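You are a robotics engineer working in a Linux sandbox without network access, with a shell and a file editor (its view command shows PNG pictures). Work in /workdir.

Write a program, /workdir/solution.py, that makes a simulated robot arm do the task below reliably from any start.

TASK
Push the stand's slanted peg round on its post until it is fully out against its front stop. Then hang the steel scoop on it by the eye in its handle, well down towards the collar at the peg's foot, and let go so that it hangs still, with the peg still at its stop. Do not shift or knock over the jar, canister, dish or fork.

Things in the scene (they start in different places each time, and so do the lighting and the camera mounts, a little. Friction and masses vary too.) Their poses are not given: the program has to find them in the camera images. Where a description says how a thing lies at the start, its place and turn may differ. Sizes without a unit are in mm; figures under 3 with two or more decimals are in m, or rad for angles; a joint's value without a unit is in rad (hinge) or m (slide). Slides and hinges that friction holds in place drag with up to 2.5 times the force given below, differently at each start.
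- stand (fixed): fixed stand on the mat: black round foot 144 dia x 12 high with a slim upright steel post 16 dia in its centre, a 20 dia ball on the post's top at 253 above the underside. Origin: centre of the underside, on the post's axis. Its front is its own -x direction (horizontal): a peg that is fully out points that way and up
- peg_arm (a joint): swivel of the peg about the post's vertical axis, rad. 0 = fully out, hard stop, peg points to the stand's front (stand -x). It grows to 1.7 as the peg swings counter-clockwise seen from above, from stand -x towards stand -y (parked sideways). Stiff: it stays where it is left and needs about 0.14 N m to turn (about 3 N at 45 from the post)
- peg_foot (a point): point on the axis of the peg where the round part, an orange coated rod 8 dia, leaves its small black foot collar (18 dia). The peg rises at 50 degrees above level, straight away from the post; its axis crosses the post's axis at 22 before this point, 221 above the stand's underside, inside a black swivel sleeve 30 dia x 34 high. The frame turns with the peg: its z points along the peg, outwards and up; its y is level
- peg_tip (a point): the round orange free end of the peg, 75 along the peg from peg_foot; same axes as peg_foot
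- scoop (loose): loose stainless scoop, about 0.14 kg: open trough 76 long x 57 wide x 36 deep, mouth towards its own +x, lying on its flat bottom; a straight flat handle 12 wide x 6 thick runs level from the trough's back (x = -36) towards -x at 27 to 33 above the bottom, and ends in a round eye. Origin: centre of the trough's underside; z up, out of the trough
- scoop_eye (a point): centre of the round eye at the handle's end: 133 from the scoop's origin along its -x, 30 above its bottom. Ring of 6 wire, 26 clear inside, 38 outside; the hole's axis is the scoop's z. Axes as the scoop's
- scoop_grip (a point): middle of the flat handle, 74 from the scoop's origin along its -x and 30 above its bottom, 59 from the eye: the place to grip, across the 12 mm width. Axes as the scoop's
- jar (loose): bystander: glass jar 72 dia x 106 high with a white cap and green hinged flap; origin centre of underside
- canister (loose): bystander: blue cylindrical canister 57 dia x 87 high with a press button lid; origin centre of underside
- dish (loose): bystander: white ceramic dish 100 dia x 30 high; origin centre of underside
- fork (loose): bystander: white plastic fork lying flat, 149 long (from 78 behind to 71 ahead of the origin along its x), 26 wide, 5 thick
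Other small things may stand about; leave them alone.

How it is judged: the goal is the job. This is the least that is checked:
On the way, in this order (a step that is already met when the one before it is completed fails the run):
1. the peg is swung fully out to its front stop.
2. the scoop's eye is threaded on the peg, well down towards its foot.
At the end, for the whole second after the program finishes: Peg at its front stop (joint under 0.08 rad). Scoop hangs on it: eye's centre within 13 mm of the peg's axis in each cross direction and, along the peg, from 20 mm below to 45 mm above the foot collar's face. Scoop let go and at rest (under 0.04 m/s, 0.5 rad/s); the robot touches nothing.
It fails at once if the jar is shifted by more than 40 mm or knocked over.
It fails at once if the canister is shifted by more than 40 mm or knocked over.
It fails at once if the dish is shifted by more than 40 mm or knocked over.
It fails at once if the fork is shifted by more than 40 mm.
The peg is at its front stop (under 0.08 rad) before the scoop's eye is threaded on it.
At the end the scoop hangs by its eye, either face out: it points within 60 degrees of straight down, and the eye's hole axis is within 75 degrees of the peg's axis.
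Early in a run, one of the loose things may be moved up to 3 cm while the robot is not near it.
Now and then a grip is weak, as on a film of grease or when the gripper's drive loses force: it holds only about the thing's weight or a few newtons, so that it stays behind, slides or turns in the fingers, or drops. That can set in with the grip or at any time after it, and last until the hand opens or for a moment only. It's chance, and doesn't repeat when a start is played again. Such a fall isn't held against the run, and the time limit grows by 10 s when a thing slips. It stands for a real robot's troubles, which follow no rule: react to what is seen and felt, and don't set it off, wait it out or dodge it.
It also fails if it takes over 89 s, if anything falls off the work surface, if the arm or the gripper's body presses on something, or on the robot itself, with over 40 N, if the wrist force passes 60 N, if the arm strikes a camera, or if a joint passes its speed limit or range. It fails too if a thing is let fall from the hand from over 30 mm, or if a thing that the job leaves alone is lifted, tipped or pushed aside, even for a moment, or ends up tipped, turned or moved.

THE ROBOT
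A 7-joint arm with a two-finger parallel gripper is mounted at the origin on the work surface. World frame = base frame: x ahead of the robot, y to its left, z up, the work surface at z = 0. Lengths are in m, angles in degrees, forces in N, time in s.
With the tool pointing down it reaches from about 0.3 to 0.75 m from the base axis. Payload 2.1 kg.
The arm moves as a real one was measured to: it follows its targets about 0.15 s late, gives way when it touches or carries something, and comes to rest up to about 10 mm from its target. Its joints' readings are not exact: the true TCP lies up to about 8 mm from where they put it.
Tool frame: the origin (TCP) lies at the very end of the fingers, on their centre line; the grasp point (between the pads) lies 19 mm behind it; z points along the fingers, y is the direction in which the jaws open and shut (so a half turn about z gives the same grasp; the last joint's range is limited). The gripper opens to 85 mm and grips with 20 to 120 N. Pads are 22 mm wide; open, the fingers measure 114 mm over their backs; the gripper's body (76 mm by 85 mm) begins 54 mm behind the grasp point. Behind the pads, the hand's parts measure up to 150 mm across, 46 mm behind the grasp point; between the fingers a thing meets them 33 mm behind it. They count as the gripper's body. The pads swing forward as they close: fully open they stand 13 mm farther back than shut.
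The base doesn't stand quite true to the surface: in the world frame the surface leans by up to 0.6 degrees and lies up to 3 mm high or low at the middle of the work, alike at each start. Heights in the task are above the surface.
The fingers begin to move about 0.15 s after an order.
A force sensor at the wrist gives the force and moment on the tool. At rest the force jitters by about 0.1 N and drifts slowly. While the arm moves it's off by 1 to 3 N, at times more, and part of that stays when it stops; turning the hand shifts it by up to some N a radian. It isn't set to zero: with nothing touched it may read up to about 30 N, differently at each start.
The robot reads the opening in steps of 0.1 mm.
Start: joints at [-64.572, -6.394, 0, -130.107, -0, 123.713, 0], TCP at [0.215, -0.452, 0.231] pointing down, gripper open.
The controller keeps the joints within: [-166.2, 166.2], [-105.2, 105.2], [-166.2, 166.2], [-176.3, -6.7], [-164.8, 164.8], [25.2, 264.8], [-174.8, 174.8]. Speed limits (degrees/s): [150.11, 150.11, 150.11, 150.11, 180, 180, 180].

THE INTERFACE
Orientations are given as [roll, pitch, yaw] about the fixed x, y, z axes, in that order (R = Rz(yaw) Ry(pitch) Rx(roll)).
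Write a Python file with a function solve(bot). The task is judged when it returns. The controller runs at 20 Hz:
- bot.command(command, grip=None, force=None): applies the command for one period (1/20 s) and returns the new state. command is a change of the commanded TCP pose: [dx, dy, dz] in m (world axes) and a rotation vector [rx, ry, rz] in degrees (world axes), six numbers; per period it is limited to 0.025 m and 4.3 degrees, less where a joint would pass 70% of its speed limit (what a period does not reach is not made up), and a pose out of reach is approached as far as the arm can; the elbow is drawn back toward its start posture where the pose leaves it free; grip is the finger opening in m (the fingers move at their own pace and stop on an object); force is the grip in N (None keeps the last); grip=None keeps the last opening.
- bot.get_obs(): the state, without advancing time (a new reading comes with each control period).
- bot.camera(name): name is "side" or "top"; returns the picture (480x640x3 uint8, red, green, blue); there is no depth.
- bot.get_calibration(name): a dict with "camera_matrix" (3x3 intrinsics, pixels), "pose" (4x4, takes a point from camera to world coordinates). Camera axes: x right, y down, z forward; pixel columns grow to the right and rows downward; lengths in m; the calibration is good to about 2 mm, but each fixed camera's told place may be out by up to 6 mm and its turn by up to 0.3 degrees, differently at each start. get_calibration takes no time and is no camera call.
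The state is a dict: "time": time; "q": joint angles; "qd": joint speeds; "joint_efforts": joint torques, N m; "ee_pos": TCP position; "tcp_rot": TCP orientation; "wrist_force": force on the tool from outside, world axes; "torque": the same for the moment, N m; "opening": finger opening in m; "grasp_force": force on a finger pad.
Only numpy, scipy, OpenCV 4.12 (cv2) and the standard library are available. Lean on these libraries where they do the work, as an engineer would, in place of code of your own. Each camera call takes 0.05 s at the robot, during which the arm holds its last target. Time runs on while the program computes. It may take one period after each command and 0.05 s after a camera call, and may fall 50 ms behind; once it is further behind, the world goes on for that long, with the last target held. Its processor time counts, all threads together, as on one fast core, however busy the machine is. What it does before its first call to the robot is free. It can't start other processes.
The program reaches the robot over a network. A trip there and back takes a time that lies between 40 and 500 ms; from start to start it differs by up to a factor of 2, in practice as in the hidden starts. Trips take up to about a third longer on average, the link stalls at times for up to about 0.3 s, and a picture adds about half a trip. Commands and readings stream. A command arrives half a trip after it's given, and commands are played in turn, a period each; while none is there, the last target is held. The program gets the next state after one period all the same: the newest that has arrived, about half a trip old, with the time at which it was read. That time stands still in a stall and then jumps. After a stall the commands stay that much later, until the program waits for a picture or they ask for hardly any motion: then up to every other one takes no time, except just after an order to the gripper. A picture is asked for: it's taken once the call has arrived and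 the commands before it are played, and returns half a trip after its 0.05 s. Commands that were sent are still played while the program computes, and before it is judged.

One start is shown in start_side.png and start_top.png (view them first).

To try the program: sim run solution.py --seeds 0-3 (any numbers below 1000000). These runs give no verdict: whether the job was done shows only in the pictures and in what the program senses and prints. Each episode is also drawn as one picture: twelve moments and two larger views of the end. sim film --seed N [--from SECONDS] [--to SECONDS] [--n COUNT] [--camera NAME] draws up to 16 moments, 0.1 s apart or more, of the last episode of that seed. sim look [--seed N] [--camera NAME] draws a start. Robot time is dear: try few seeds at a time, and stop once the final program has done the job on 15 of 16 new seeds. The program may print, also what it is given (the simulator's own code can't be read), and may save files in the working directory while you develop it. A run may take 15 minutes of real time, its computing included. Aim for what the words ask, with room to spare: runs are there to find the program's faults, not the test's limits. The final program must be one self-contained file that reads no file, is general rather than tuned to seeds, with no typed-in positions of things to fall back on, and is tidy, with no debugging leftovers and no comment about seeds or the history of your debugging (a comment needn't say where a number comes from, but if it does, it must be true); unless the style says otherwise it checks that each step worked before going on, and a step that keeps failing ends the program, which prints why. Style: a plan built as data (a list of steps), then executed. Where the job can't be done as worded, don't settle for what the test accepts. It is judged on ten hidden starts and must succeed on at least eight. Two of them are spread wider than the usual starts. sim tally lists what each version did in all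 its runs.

View /workdir/start_side.png

View /workdir/start_top.png

```bash
cd /workdir; ls -la; sim --help; nproc; python -c "import matplotlib; print(1)"; python --version
```

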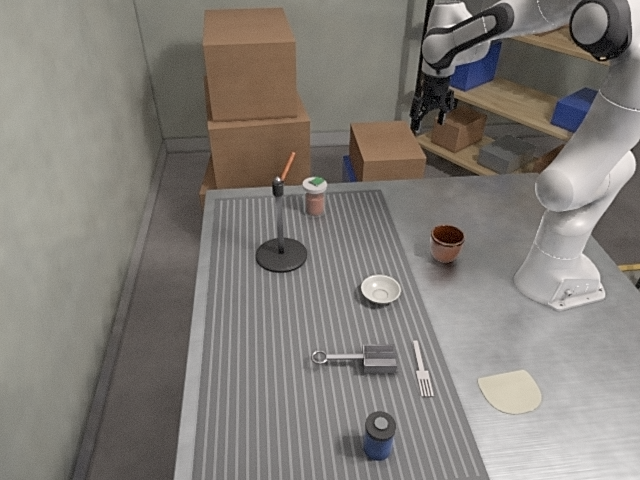

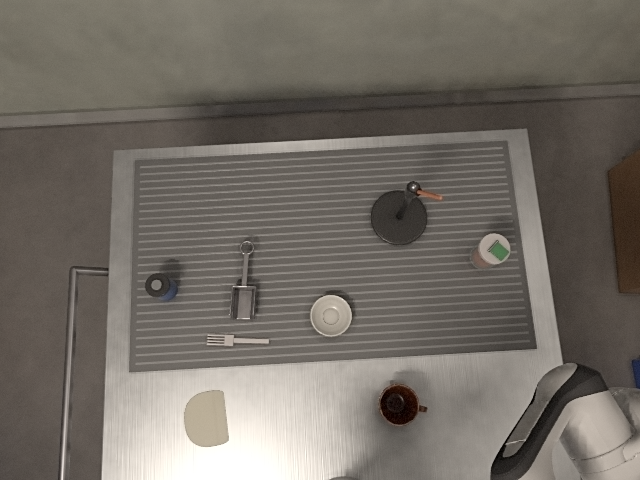

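```text
total 792
drwxr-xr-x  3 agent agent   4096 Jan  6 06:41 .
drwxr-xr-x 23 root  root    4096 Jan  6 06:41 ..
drwxr-xr-x  2 agent agent   4096 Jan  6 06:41 pics
-rw-r--r--  1 agent agent 441749 Jan  1  1970 start_side.png
-rw-r--r--  1 agent agent 354587 Jan  1  1970 start_top.png
usage: sim [-h] {run,look,film,tally} ...

positional arguments:
  {run,look,film,tally}

options:
  -h, --help            show this help message and exit
4
Python 3.13.15
Traceback (most recent call last):
  File "<string>", line 1, in <module>
    import matplotlib; print(1)
    ^^^^^^^^^^^^^^^^^
ModuleNotFoundError: No module named 'matplotlib'
```

```bash
cd /workdir; sim run --help; sim look --help; sim film --help; sim tally; for s in 0 1 2; do sim look --seed $s; done; ls pics
```

```text
usage: sim run [-h] [--seeds SEEDS] [--film] program

positional arguments:
  program

options:
  -h, --help     show this help message and exit
  --seeds SEEDS
  --film
usage: sim look [-h] [--seed SEED] [--camera CAMERA]

options:
  -h, --help       show this help message and exit
  --seed SEED
  --camera CAMERA
usage: sim film [-h] [--seed SEED] [--from START] [--to STOP] [--n N]
                [--camera CAMERA]

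options:
  -h, --help       show this help message and exit
  --seed SEED
  --from START
  --to STOP
  --n N
  --camera CAMERA
no runs yet
picture: /workdir/pics/look_1.png
picture: /workdir/pics/look_2.png
picture: /workdir/pics/look_3.png
look_1.png
look_2.png
look_3.png
```

View /workdir/pics/look_1.png

View /workdir/pics/look_2.png

View /workdir/pics/look_3.png

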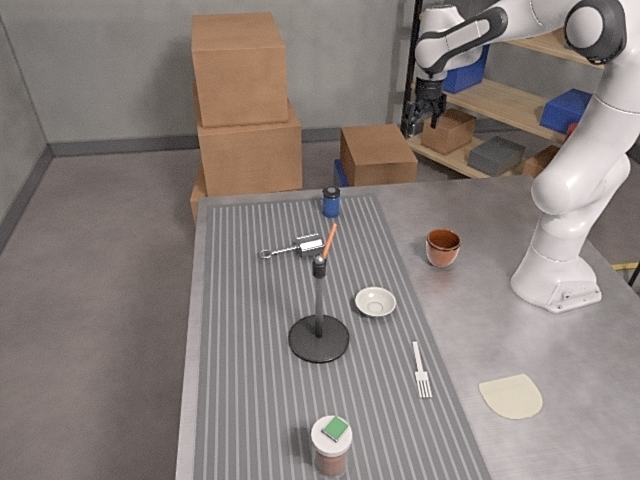

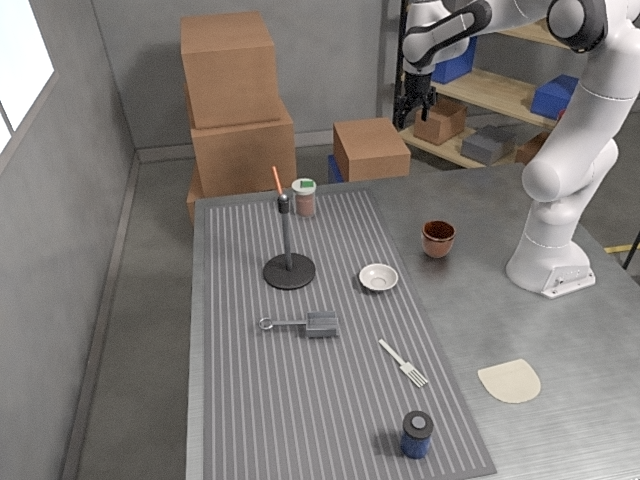

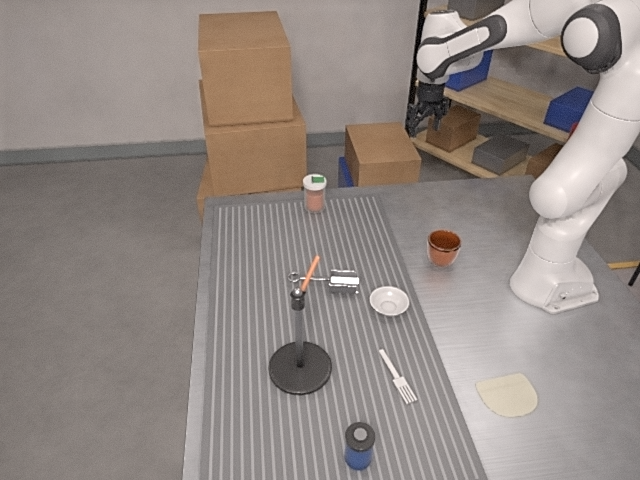

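```bash
cd /workdir; mkdir -p data; cat > grab.py <<'E'
import numpy as np, pickle, time, os
def solve(bot):
    d={}
    o=bot.get_obs(); print(o)
    for c in ('side','top'):
        d[c+'_cal']=bot.get_calibration(c)
        d[c]=[]
        for i in range(2):
            d[c].append(bot.camera(c)); print(bot.get_obs()['time'])
    print(d['side_cal'],d['top_cal'])
    n=len(os.listdir('/workdir/data'))
    pickle.dump(d,open('/workdir/data/g_%d.pkl'%(time.time()*1000),'wb'))
E
time sim run grab.py --seeds 0-1; ls data
```

```text
seed 0: ran (1.99 s)
  peaks (forces smoothed over 0.04 s; joint_speed as a share of its limit): {'wrist_N': 0.05, 'joint_speed': 0.0}
  printed:
    {'time': 0.0, 'q': array([-6.45737405e+01, -6.43308738e+00,  2.68958062e-03, -1.30154974e+02,
           -1.58387432e-05,  1.23702792e+02,  2.64663758e-03]), 'qd': array([-0.08878504, -0.06835127, -0.07821203, -0.03576734,  0.04710554,
            0.14326437,  0.05987202]), 'joint_efforts': array([-8.36104384e-02, -2.66535715e+01, -1.62928385e-01,  2.29418096e+01,
            6.61040152e-01,  2.42791908e+00, -1.30719537e-02]), 'ee_pos': array([ 0.21455399, -0.45126278,  0.23126093]), 'tcp_rot': array([ 1.79999685e+02,  1.90947516e-02, -6.45737058e+01]), 'wrist_force': array([  3.76388222,   7.31843508, -12.26375294]), 'torque': array([ 0.21921246, -0.01110934,  0.0586114 ]), 'grasp_force': 0.0, 'opening': 0.085386}
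    0.1333
    0.3
    0.475
    0.65
    {'camera_matrix': array([[502.82364984,   0.        , 323.68906471],
           [  0.        , 502.82364984, 247.27344274],
           [  0.        ,   0.        ,   1.        ]]), 'pose': array([[-0.98917227,  0.08040963, -0.12277017,  0.71061538],
           [ 0.14584321,  0.63189875, -0.76120544,  0.85961031],
           [ 0.01637007, -0.77086851, -0.63678392,  0.91436246],
           [ 0.        ,  0.        ,  0.        ,  1.        ]])} {'camera_matrix': array([[534.60665579,   0.        , 325.35406621],
           [  0.        , 534.60665579, 240.59808015],
           [  0.        ,   0.        ,   1.        ]]), 'pose': array([[-2.53220933e-02, -9.77081279e-01,  2.11355070e-01,
             3.27540975e-01],
           [-9.99660857e-01,  2.60350195e-02,  5.90592660e-04,
            -1.21473294e-02],
           [-6.07969041e-03, -2.11268435e-01, -9.77409170e-01,
             1.30537765e+00],
           [ 0.00000000e+00,  0.00000000e+00,  0.00000000e+00,
             1.00000000e+00]])}
seed 1: ran (1.88 s)
  peaks (forces smoothed over 0.04 s; joint_speed as a share of its limit): {'wrist_N': 0.05, 'joint_speed': 0.0}
  printed:
    {'time': 0.0, 'q': array([-6.45720406e+01, -6.43152957e+00,  3.19022121e-04, -1.30156666e+02,
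            4.64341233e-04,  1.23707288e+02, -7.13192796e-04]), 'qd': array([-0.07488613, -0.03305301,  0.10312629,  0.04645795,  0.05903646,
            0.07111816,  0.08710253]), 'joint_efforts': array([-8.11546587e-02, -2.66352982e+01, -1.54143728e-01,  2.29635620e+01,
            6.77317806e-01,  2.43493732e+00, -1.33580649e-02]), 'ee_pos': array([ 0.21455352, -0.45127041,  0.23124086]), 'tcp_rot': array([-1.79999649e+02,  1.78484229e-02, -6.45712681e+01]), 'wrist_force': array([ 1.11311328, -6.91680617, -3.16075375]), 'torque': array([ 0.01839138, -0.00564266,  0.00136762]), 'grasp_force': 0.0, 'opening': 0.085386}
    0.1167
    0.2583
    0.4083
    0.55
    {'camera_matrix': array([[502.82364984,   0.        , 323.68906471],
           [  0.        , 502.82364984, 247.27344274],
           [  0.        ,   0.        ,   1.        ]]), 'pose': array([[-0.98402171,  0.12690449, -0.12488608,  0.71016989],
           [ 0.17721117,  0.63011808, -0.75600755,  0.87388429],
           [-0.01724778, -0.76605904, -0.64253876,  0.92883481],
           [ 0.        ,  0.        ,  0.        ,  1.        ]])} {'camera_matrix': array([[534.60665579,   0.        , 325.35406621],
           [  0.        , 534.60665579, 240.59808015],
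           [  0.        ,   0.        ,   1.        ]]), 'pose': array([[-0.03982951, -0.97488783,  0.21910577,  0.31001718],
           [-0.99911541,  0.04181719,  0.0044398 , -0.0016549 ],
           [-0.0134907 , -0.21873511, -0.97569101,  1.32646232],
           [ 0.        ,  0.        ,  0.        ,  1.        ]])}
2 run
g_1799217729354.pkl
g_1799217729573.pkl

real	0m6.406s
user	0m0.036s
sys	0m0.012s
```

```bash
cd /workdir; sed -i '/print/d' grab.py; sed -i "s/        for i in range(2):/        for i in range(2):\n            d[c].append(bot.camera(c))/; s/    d={}/    d={}/" grab.py; cat grab.py; sim run grab.py --seeds 2-15 | grep -v peaks | head -30; ls data pics
```

```text
import numpy as np, pickle, time, os
def solve(bot):
    d={}
    for c in ('side','top'):
        d[c+'_cal']=bot.get_calibration(c)
        d[c]=[]
        for i in range(2):
            d[c].append(bot.camera(c))
    n=len(os.listdir('/workdir/data'))
    pickle.dump(d,open('/workdir/data/g_%d.pkl'%(time.time()*1000),'wb'))
seed 2: ran (2.01 s)
seed 3: ran (2.02 s)
seed 4: ran (1.99 s)
seed 5: ran (1.92 s)
seed 6: ran (1.91 s)
seed 7: ran (1.86 s)
seed 8: ran (2.0 s)
seed 9: ran (1.93 s)
seed 10: ran (2.03 s)
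seed 11: ran (1.92 s)
seed 12: ran (2.0 s)
seed 13: ran (1.86 s)
seed 14: ran (1.94 s)
seed 15: ran (1.92 s)
14 run
data:
g_1799217729354.pkl
g_1799217729573.pkl
g_1799217740103.pkl
g_1799217742109.pkl
g_1799217742139.pkl
g_1799217742174.pkl
g_1799217746601.pkl
g_1799217749609.pkl
g_1799217749670.pkl
g_1799217750091.pkl
g_1799217753445.pkl
g_1799217757051.pkl
g_1799217757055.pkl
g_1799217757548.pkl
g_1799217760409.pkl
g_1799217763081.pkl

pics:
look_1.png
look_2.png
look_3.png
```

```bash
cd /workdir; cat > mont.py <<'E'
import pickle,glob,cv2,numpy as np
fs=sorted(glob.glob('data/g_*.pkl'))
D=[pickle.load(open(f,'rb')) for f in fs]
t=[d['top'][0][100:400,80:580] for d in D]
cv2.imwrite('m_top.png',np.vstack([np.hstack(t[i*4:i*4+4]) for i in range(4)])[:,:,::-1])
t=[d['side'][0][120:480,150:520] for d in D]
cv2.imwrite('m_side.png',np.vstack([np.hstack(t[i*4:i*4+4]) for i in range(4)])[:,:,::-1])
E
python mont.py
```

View /workdir/m_top.png

View /workdir/m_side.png

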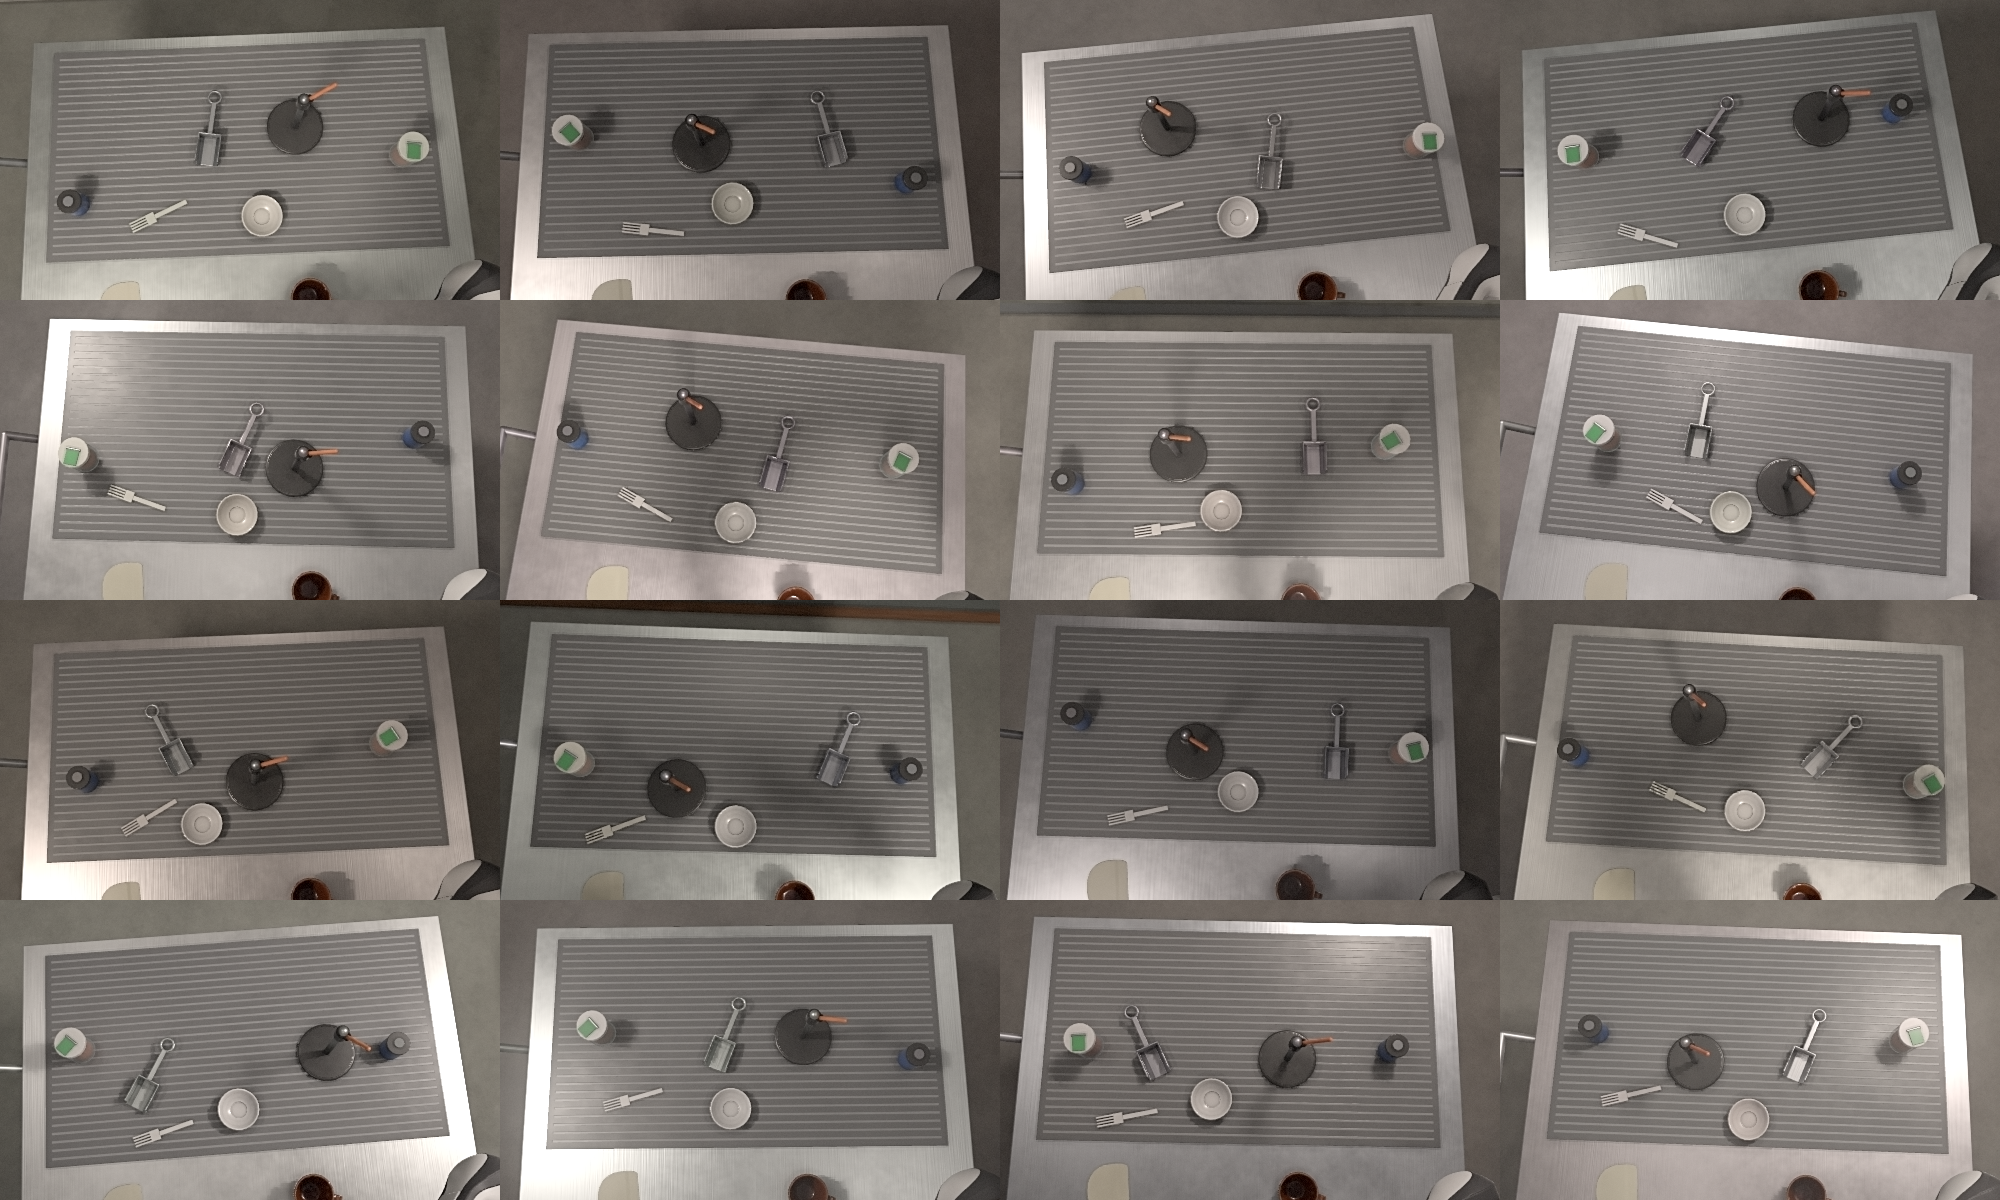

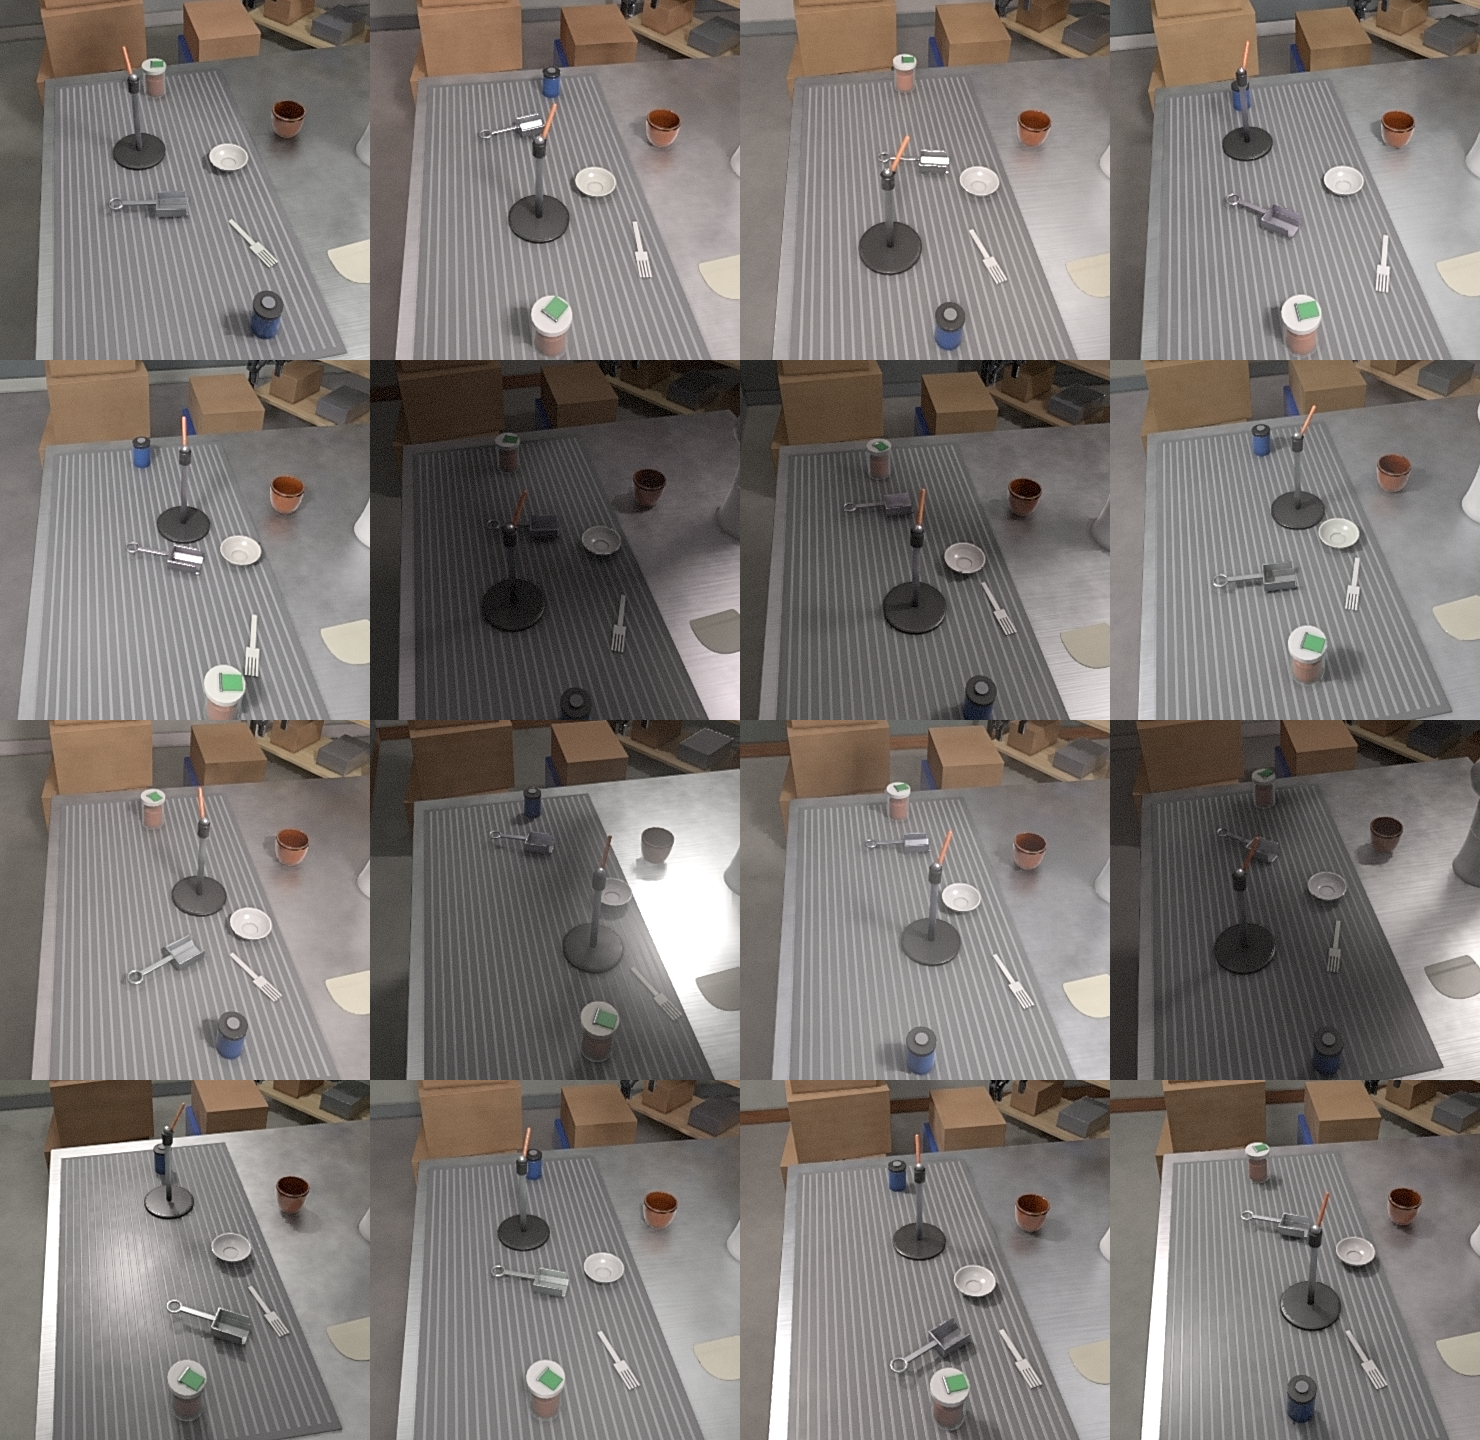

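```bash
cd /workdir; cat > a1.py <<'E'
import pickle,glob,cv2,numpy as np
from scipy.spatial.transform import Rotation as Ro
fs=sorted(glob.glob('data/g_*.pkl'))
D=[pickle.load(open(f,'rb')) for f in fs]
def proj(cal,P):
    T=cal['pose'];c=(np.asarray(P)-T[:3,3])@T[:3,:3];u=c@cal['camera_matrix'].T;return u[...,:2]/u[...,2:]
def rect(cal,im,z,x0,x1,y0,y1,s):
    X,Y=np.meshgrid(np.arange(x0,x1,s),np.arange(y0,y1,s),indexing='ij')
    u=proj(cal,np.stack([X,Y,X*0+z],-1)).astype('f4')
    return cv2.remap(im,u[...,0],u[...,1],cv2.INTER_CUBIC)
crops=[]
for d in D:
    im=d['top'][0];cal=d['top_cal']
    r=rect(cal,im,.012,.25,.9,-.55,.55,.002); g=np.log(r.mean(2)+5).astype('f4')
    yy,xx=np.mgrid[-45:46,-45:46];rr=np.hypot(xx,yy)*2
    a=((rr>55)&(rr<70));b=(rr>74)&(rr<86)
    sc=cv2.filter2D(g,-1,(b/b.sum()-a/a.sum()).astype('f4'))
    i,j=np.unravel_index(sc.argmax(),sc.shape);c=np.array([.25+i*.002,-.55+j*.002])
    f=im.astype('f4');o=((f[...,0]-f[...,2])/(f.sum(2)+20))
    th=np.radians(np.arange(0,360,1.));s=np.linspace(.03,.092,20)
    P=np.stack([c[0]+np.outer(np.cos(th),s)*.643,c[1]+np.outer(np.sin(th),s)*.643,.221+np.outer(th*0+1,s)*.766],-1)
    u=proj(cal,P).astype('f4');v=cv2.remap(cv2.GaussianBlur(o,(0,0),1.5),u[...,0],u[...,1],1).mean(1)
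    print(c.round(3),np.hypot(*c).round(3),'az',np.degrees(np.arctan2(c[1],c[0])).round(),'peg',v.argmax(),v.max().round(2),sc.max().round(2), 'noise',(d['top'][0].astype(float)-d['top'][1]).std().round(1),(d['side'][0].astype(float)-d['side'][1]).std().round(1))
    row=[]
    for k in('top','side'):
        p=proj(d[k+'_cal'],[*c,.25]).astype(int)
        row.append(cv2.resize(d[k][0][p[1]-40:p[1]+40,p[0]-40:p[0]+40],None,fx=3,fy=3,interpolation=cv2.INTER_CUBIC))
    crops.append(np.hstack(row))
cv2.imwrite('m.png',np.vstack([np.hstack(crops[i*4:i*4+4]) for i in range(4)])[:,:,::-1])
def fk(q,L=0):
    dh=[(0,.333,0),(0,0,-90),(0,.316,90),(.0825,0,90),(-.0825,.384,-90),(0,0,90),(.088,0,90)]
    T=np.eye(4)
    for (a,dd,al),t in zip(dh,q):
        A=np.eye(4);A[:3,:3]=Ro.from_euler('XZ',[al,t],degrees=True).as_matrix();A[:3,3]=[a,-dd*np.sin(np.radians(al)),dd*np.cos(np.radians(al))];T=T@A
    return T
T=fk([-64.5737,-6.43309,0.0027,-130.15497,0,123.7028,0.0026]);print(T, T[:3,:3].T@(np.array([0.21455399, -0.45126278,  0.23126093])-T[:3,3]))
cv2.imwrite('z.png',cv2.resize(np.hstack([D[0]['top'][0][170:290,240:340],D[9]['top'][0][190:310,360:460],D[4]['top'][0][180:300,270:370],D[0]['side'][0][20:140,380:480]]),None,fx=5,fy=5,interpolation=cv2.INTER_CUBIC)[:,:,::-1])
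E
python a1.py
```

View /workdir/m.png

View /workdir/z.png

```text
[ 0.638 -0.122] 0.65 az -11.0 peg 282 0.17 0.44 noise 2.2 4.1
[0.604 0.096] 0.612 az 9.0 peg 224 0.2 0.49 noise 2.6 3.9
[0.664 0.178] 0.687 az 15.0 peg 223 0.16 0.39 noise 2.3 3.6
[ 0.634 -0.208] 0.667 az -18.0 peg 246 0.17 0.5 noise 2.4 3.9
[ 0.514 -0.108] 0.525 az -12.0 peg 270 0.17 0.46 noise 2.1 3.9
[0.646 0.148] 0.663 az 13.0 peg 231 0.17 0.44 noise 2.0 7.3
[0.578 0.156] 0.599 az 15.0 peg 248 0.16 0.37 noise 2.0 5.4
[ 0.496 -0.094] 0.505 az -11.0 peg 219 0.17 0.4 noise 2.0 3.9
[ 0.514 -0.024] 0.515 az -3.0 peg 272 0.19 0.52 noise 2.5 3.7
[0.482 0.146] 0.504 az 17.0 peg 238 0.17 0.48 noise 2.6 5.4
[0.552 0.11 ] 0.563 az 11.0 peg 230 0.18 0.44 noise 2.6 3.9
[0.656 0.138] 0.67 az 12.0 peg 222 0.16 0.44 noise 2.2 6.0
[ 0.556 -0.2  ] 0.591 az -20.0 peg 225 0.17 0.46 noise 2.1 4.4
[ 0.608 -0.144] 0.625 az -13.0 peg 245 0.16 0.36 noise 2.2 4.2
[ 0.534 -0.108] 0.545 az -11.0 peg 272 0.18 0.39 noise 2.4 4.2
[0.532 0.142] 0.551 az 15.0 peg 243 0.14 0.31 noise 2.0 4.4
[[ 4.29351022e-01 -9.03137685e-01 -1.47759753e-04  2.14595897e-01]
 [-9.03137636e-01 -4.29351047e-01  2.98479289e-04 -4.51346331e-01]
 [-3.33008699e-04  5.29500608e-06 -9.99999945e-01  5.11660983e-01]
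 [ 0.00000000e+00  0.00000000e+00  0.00000000e+00  1.00000000e+00]] [-7.52314504e-08  4.90329330e-07  2.80400069e-01]
```

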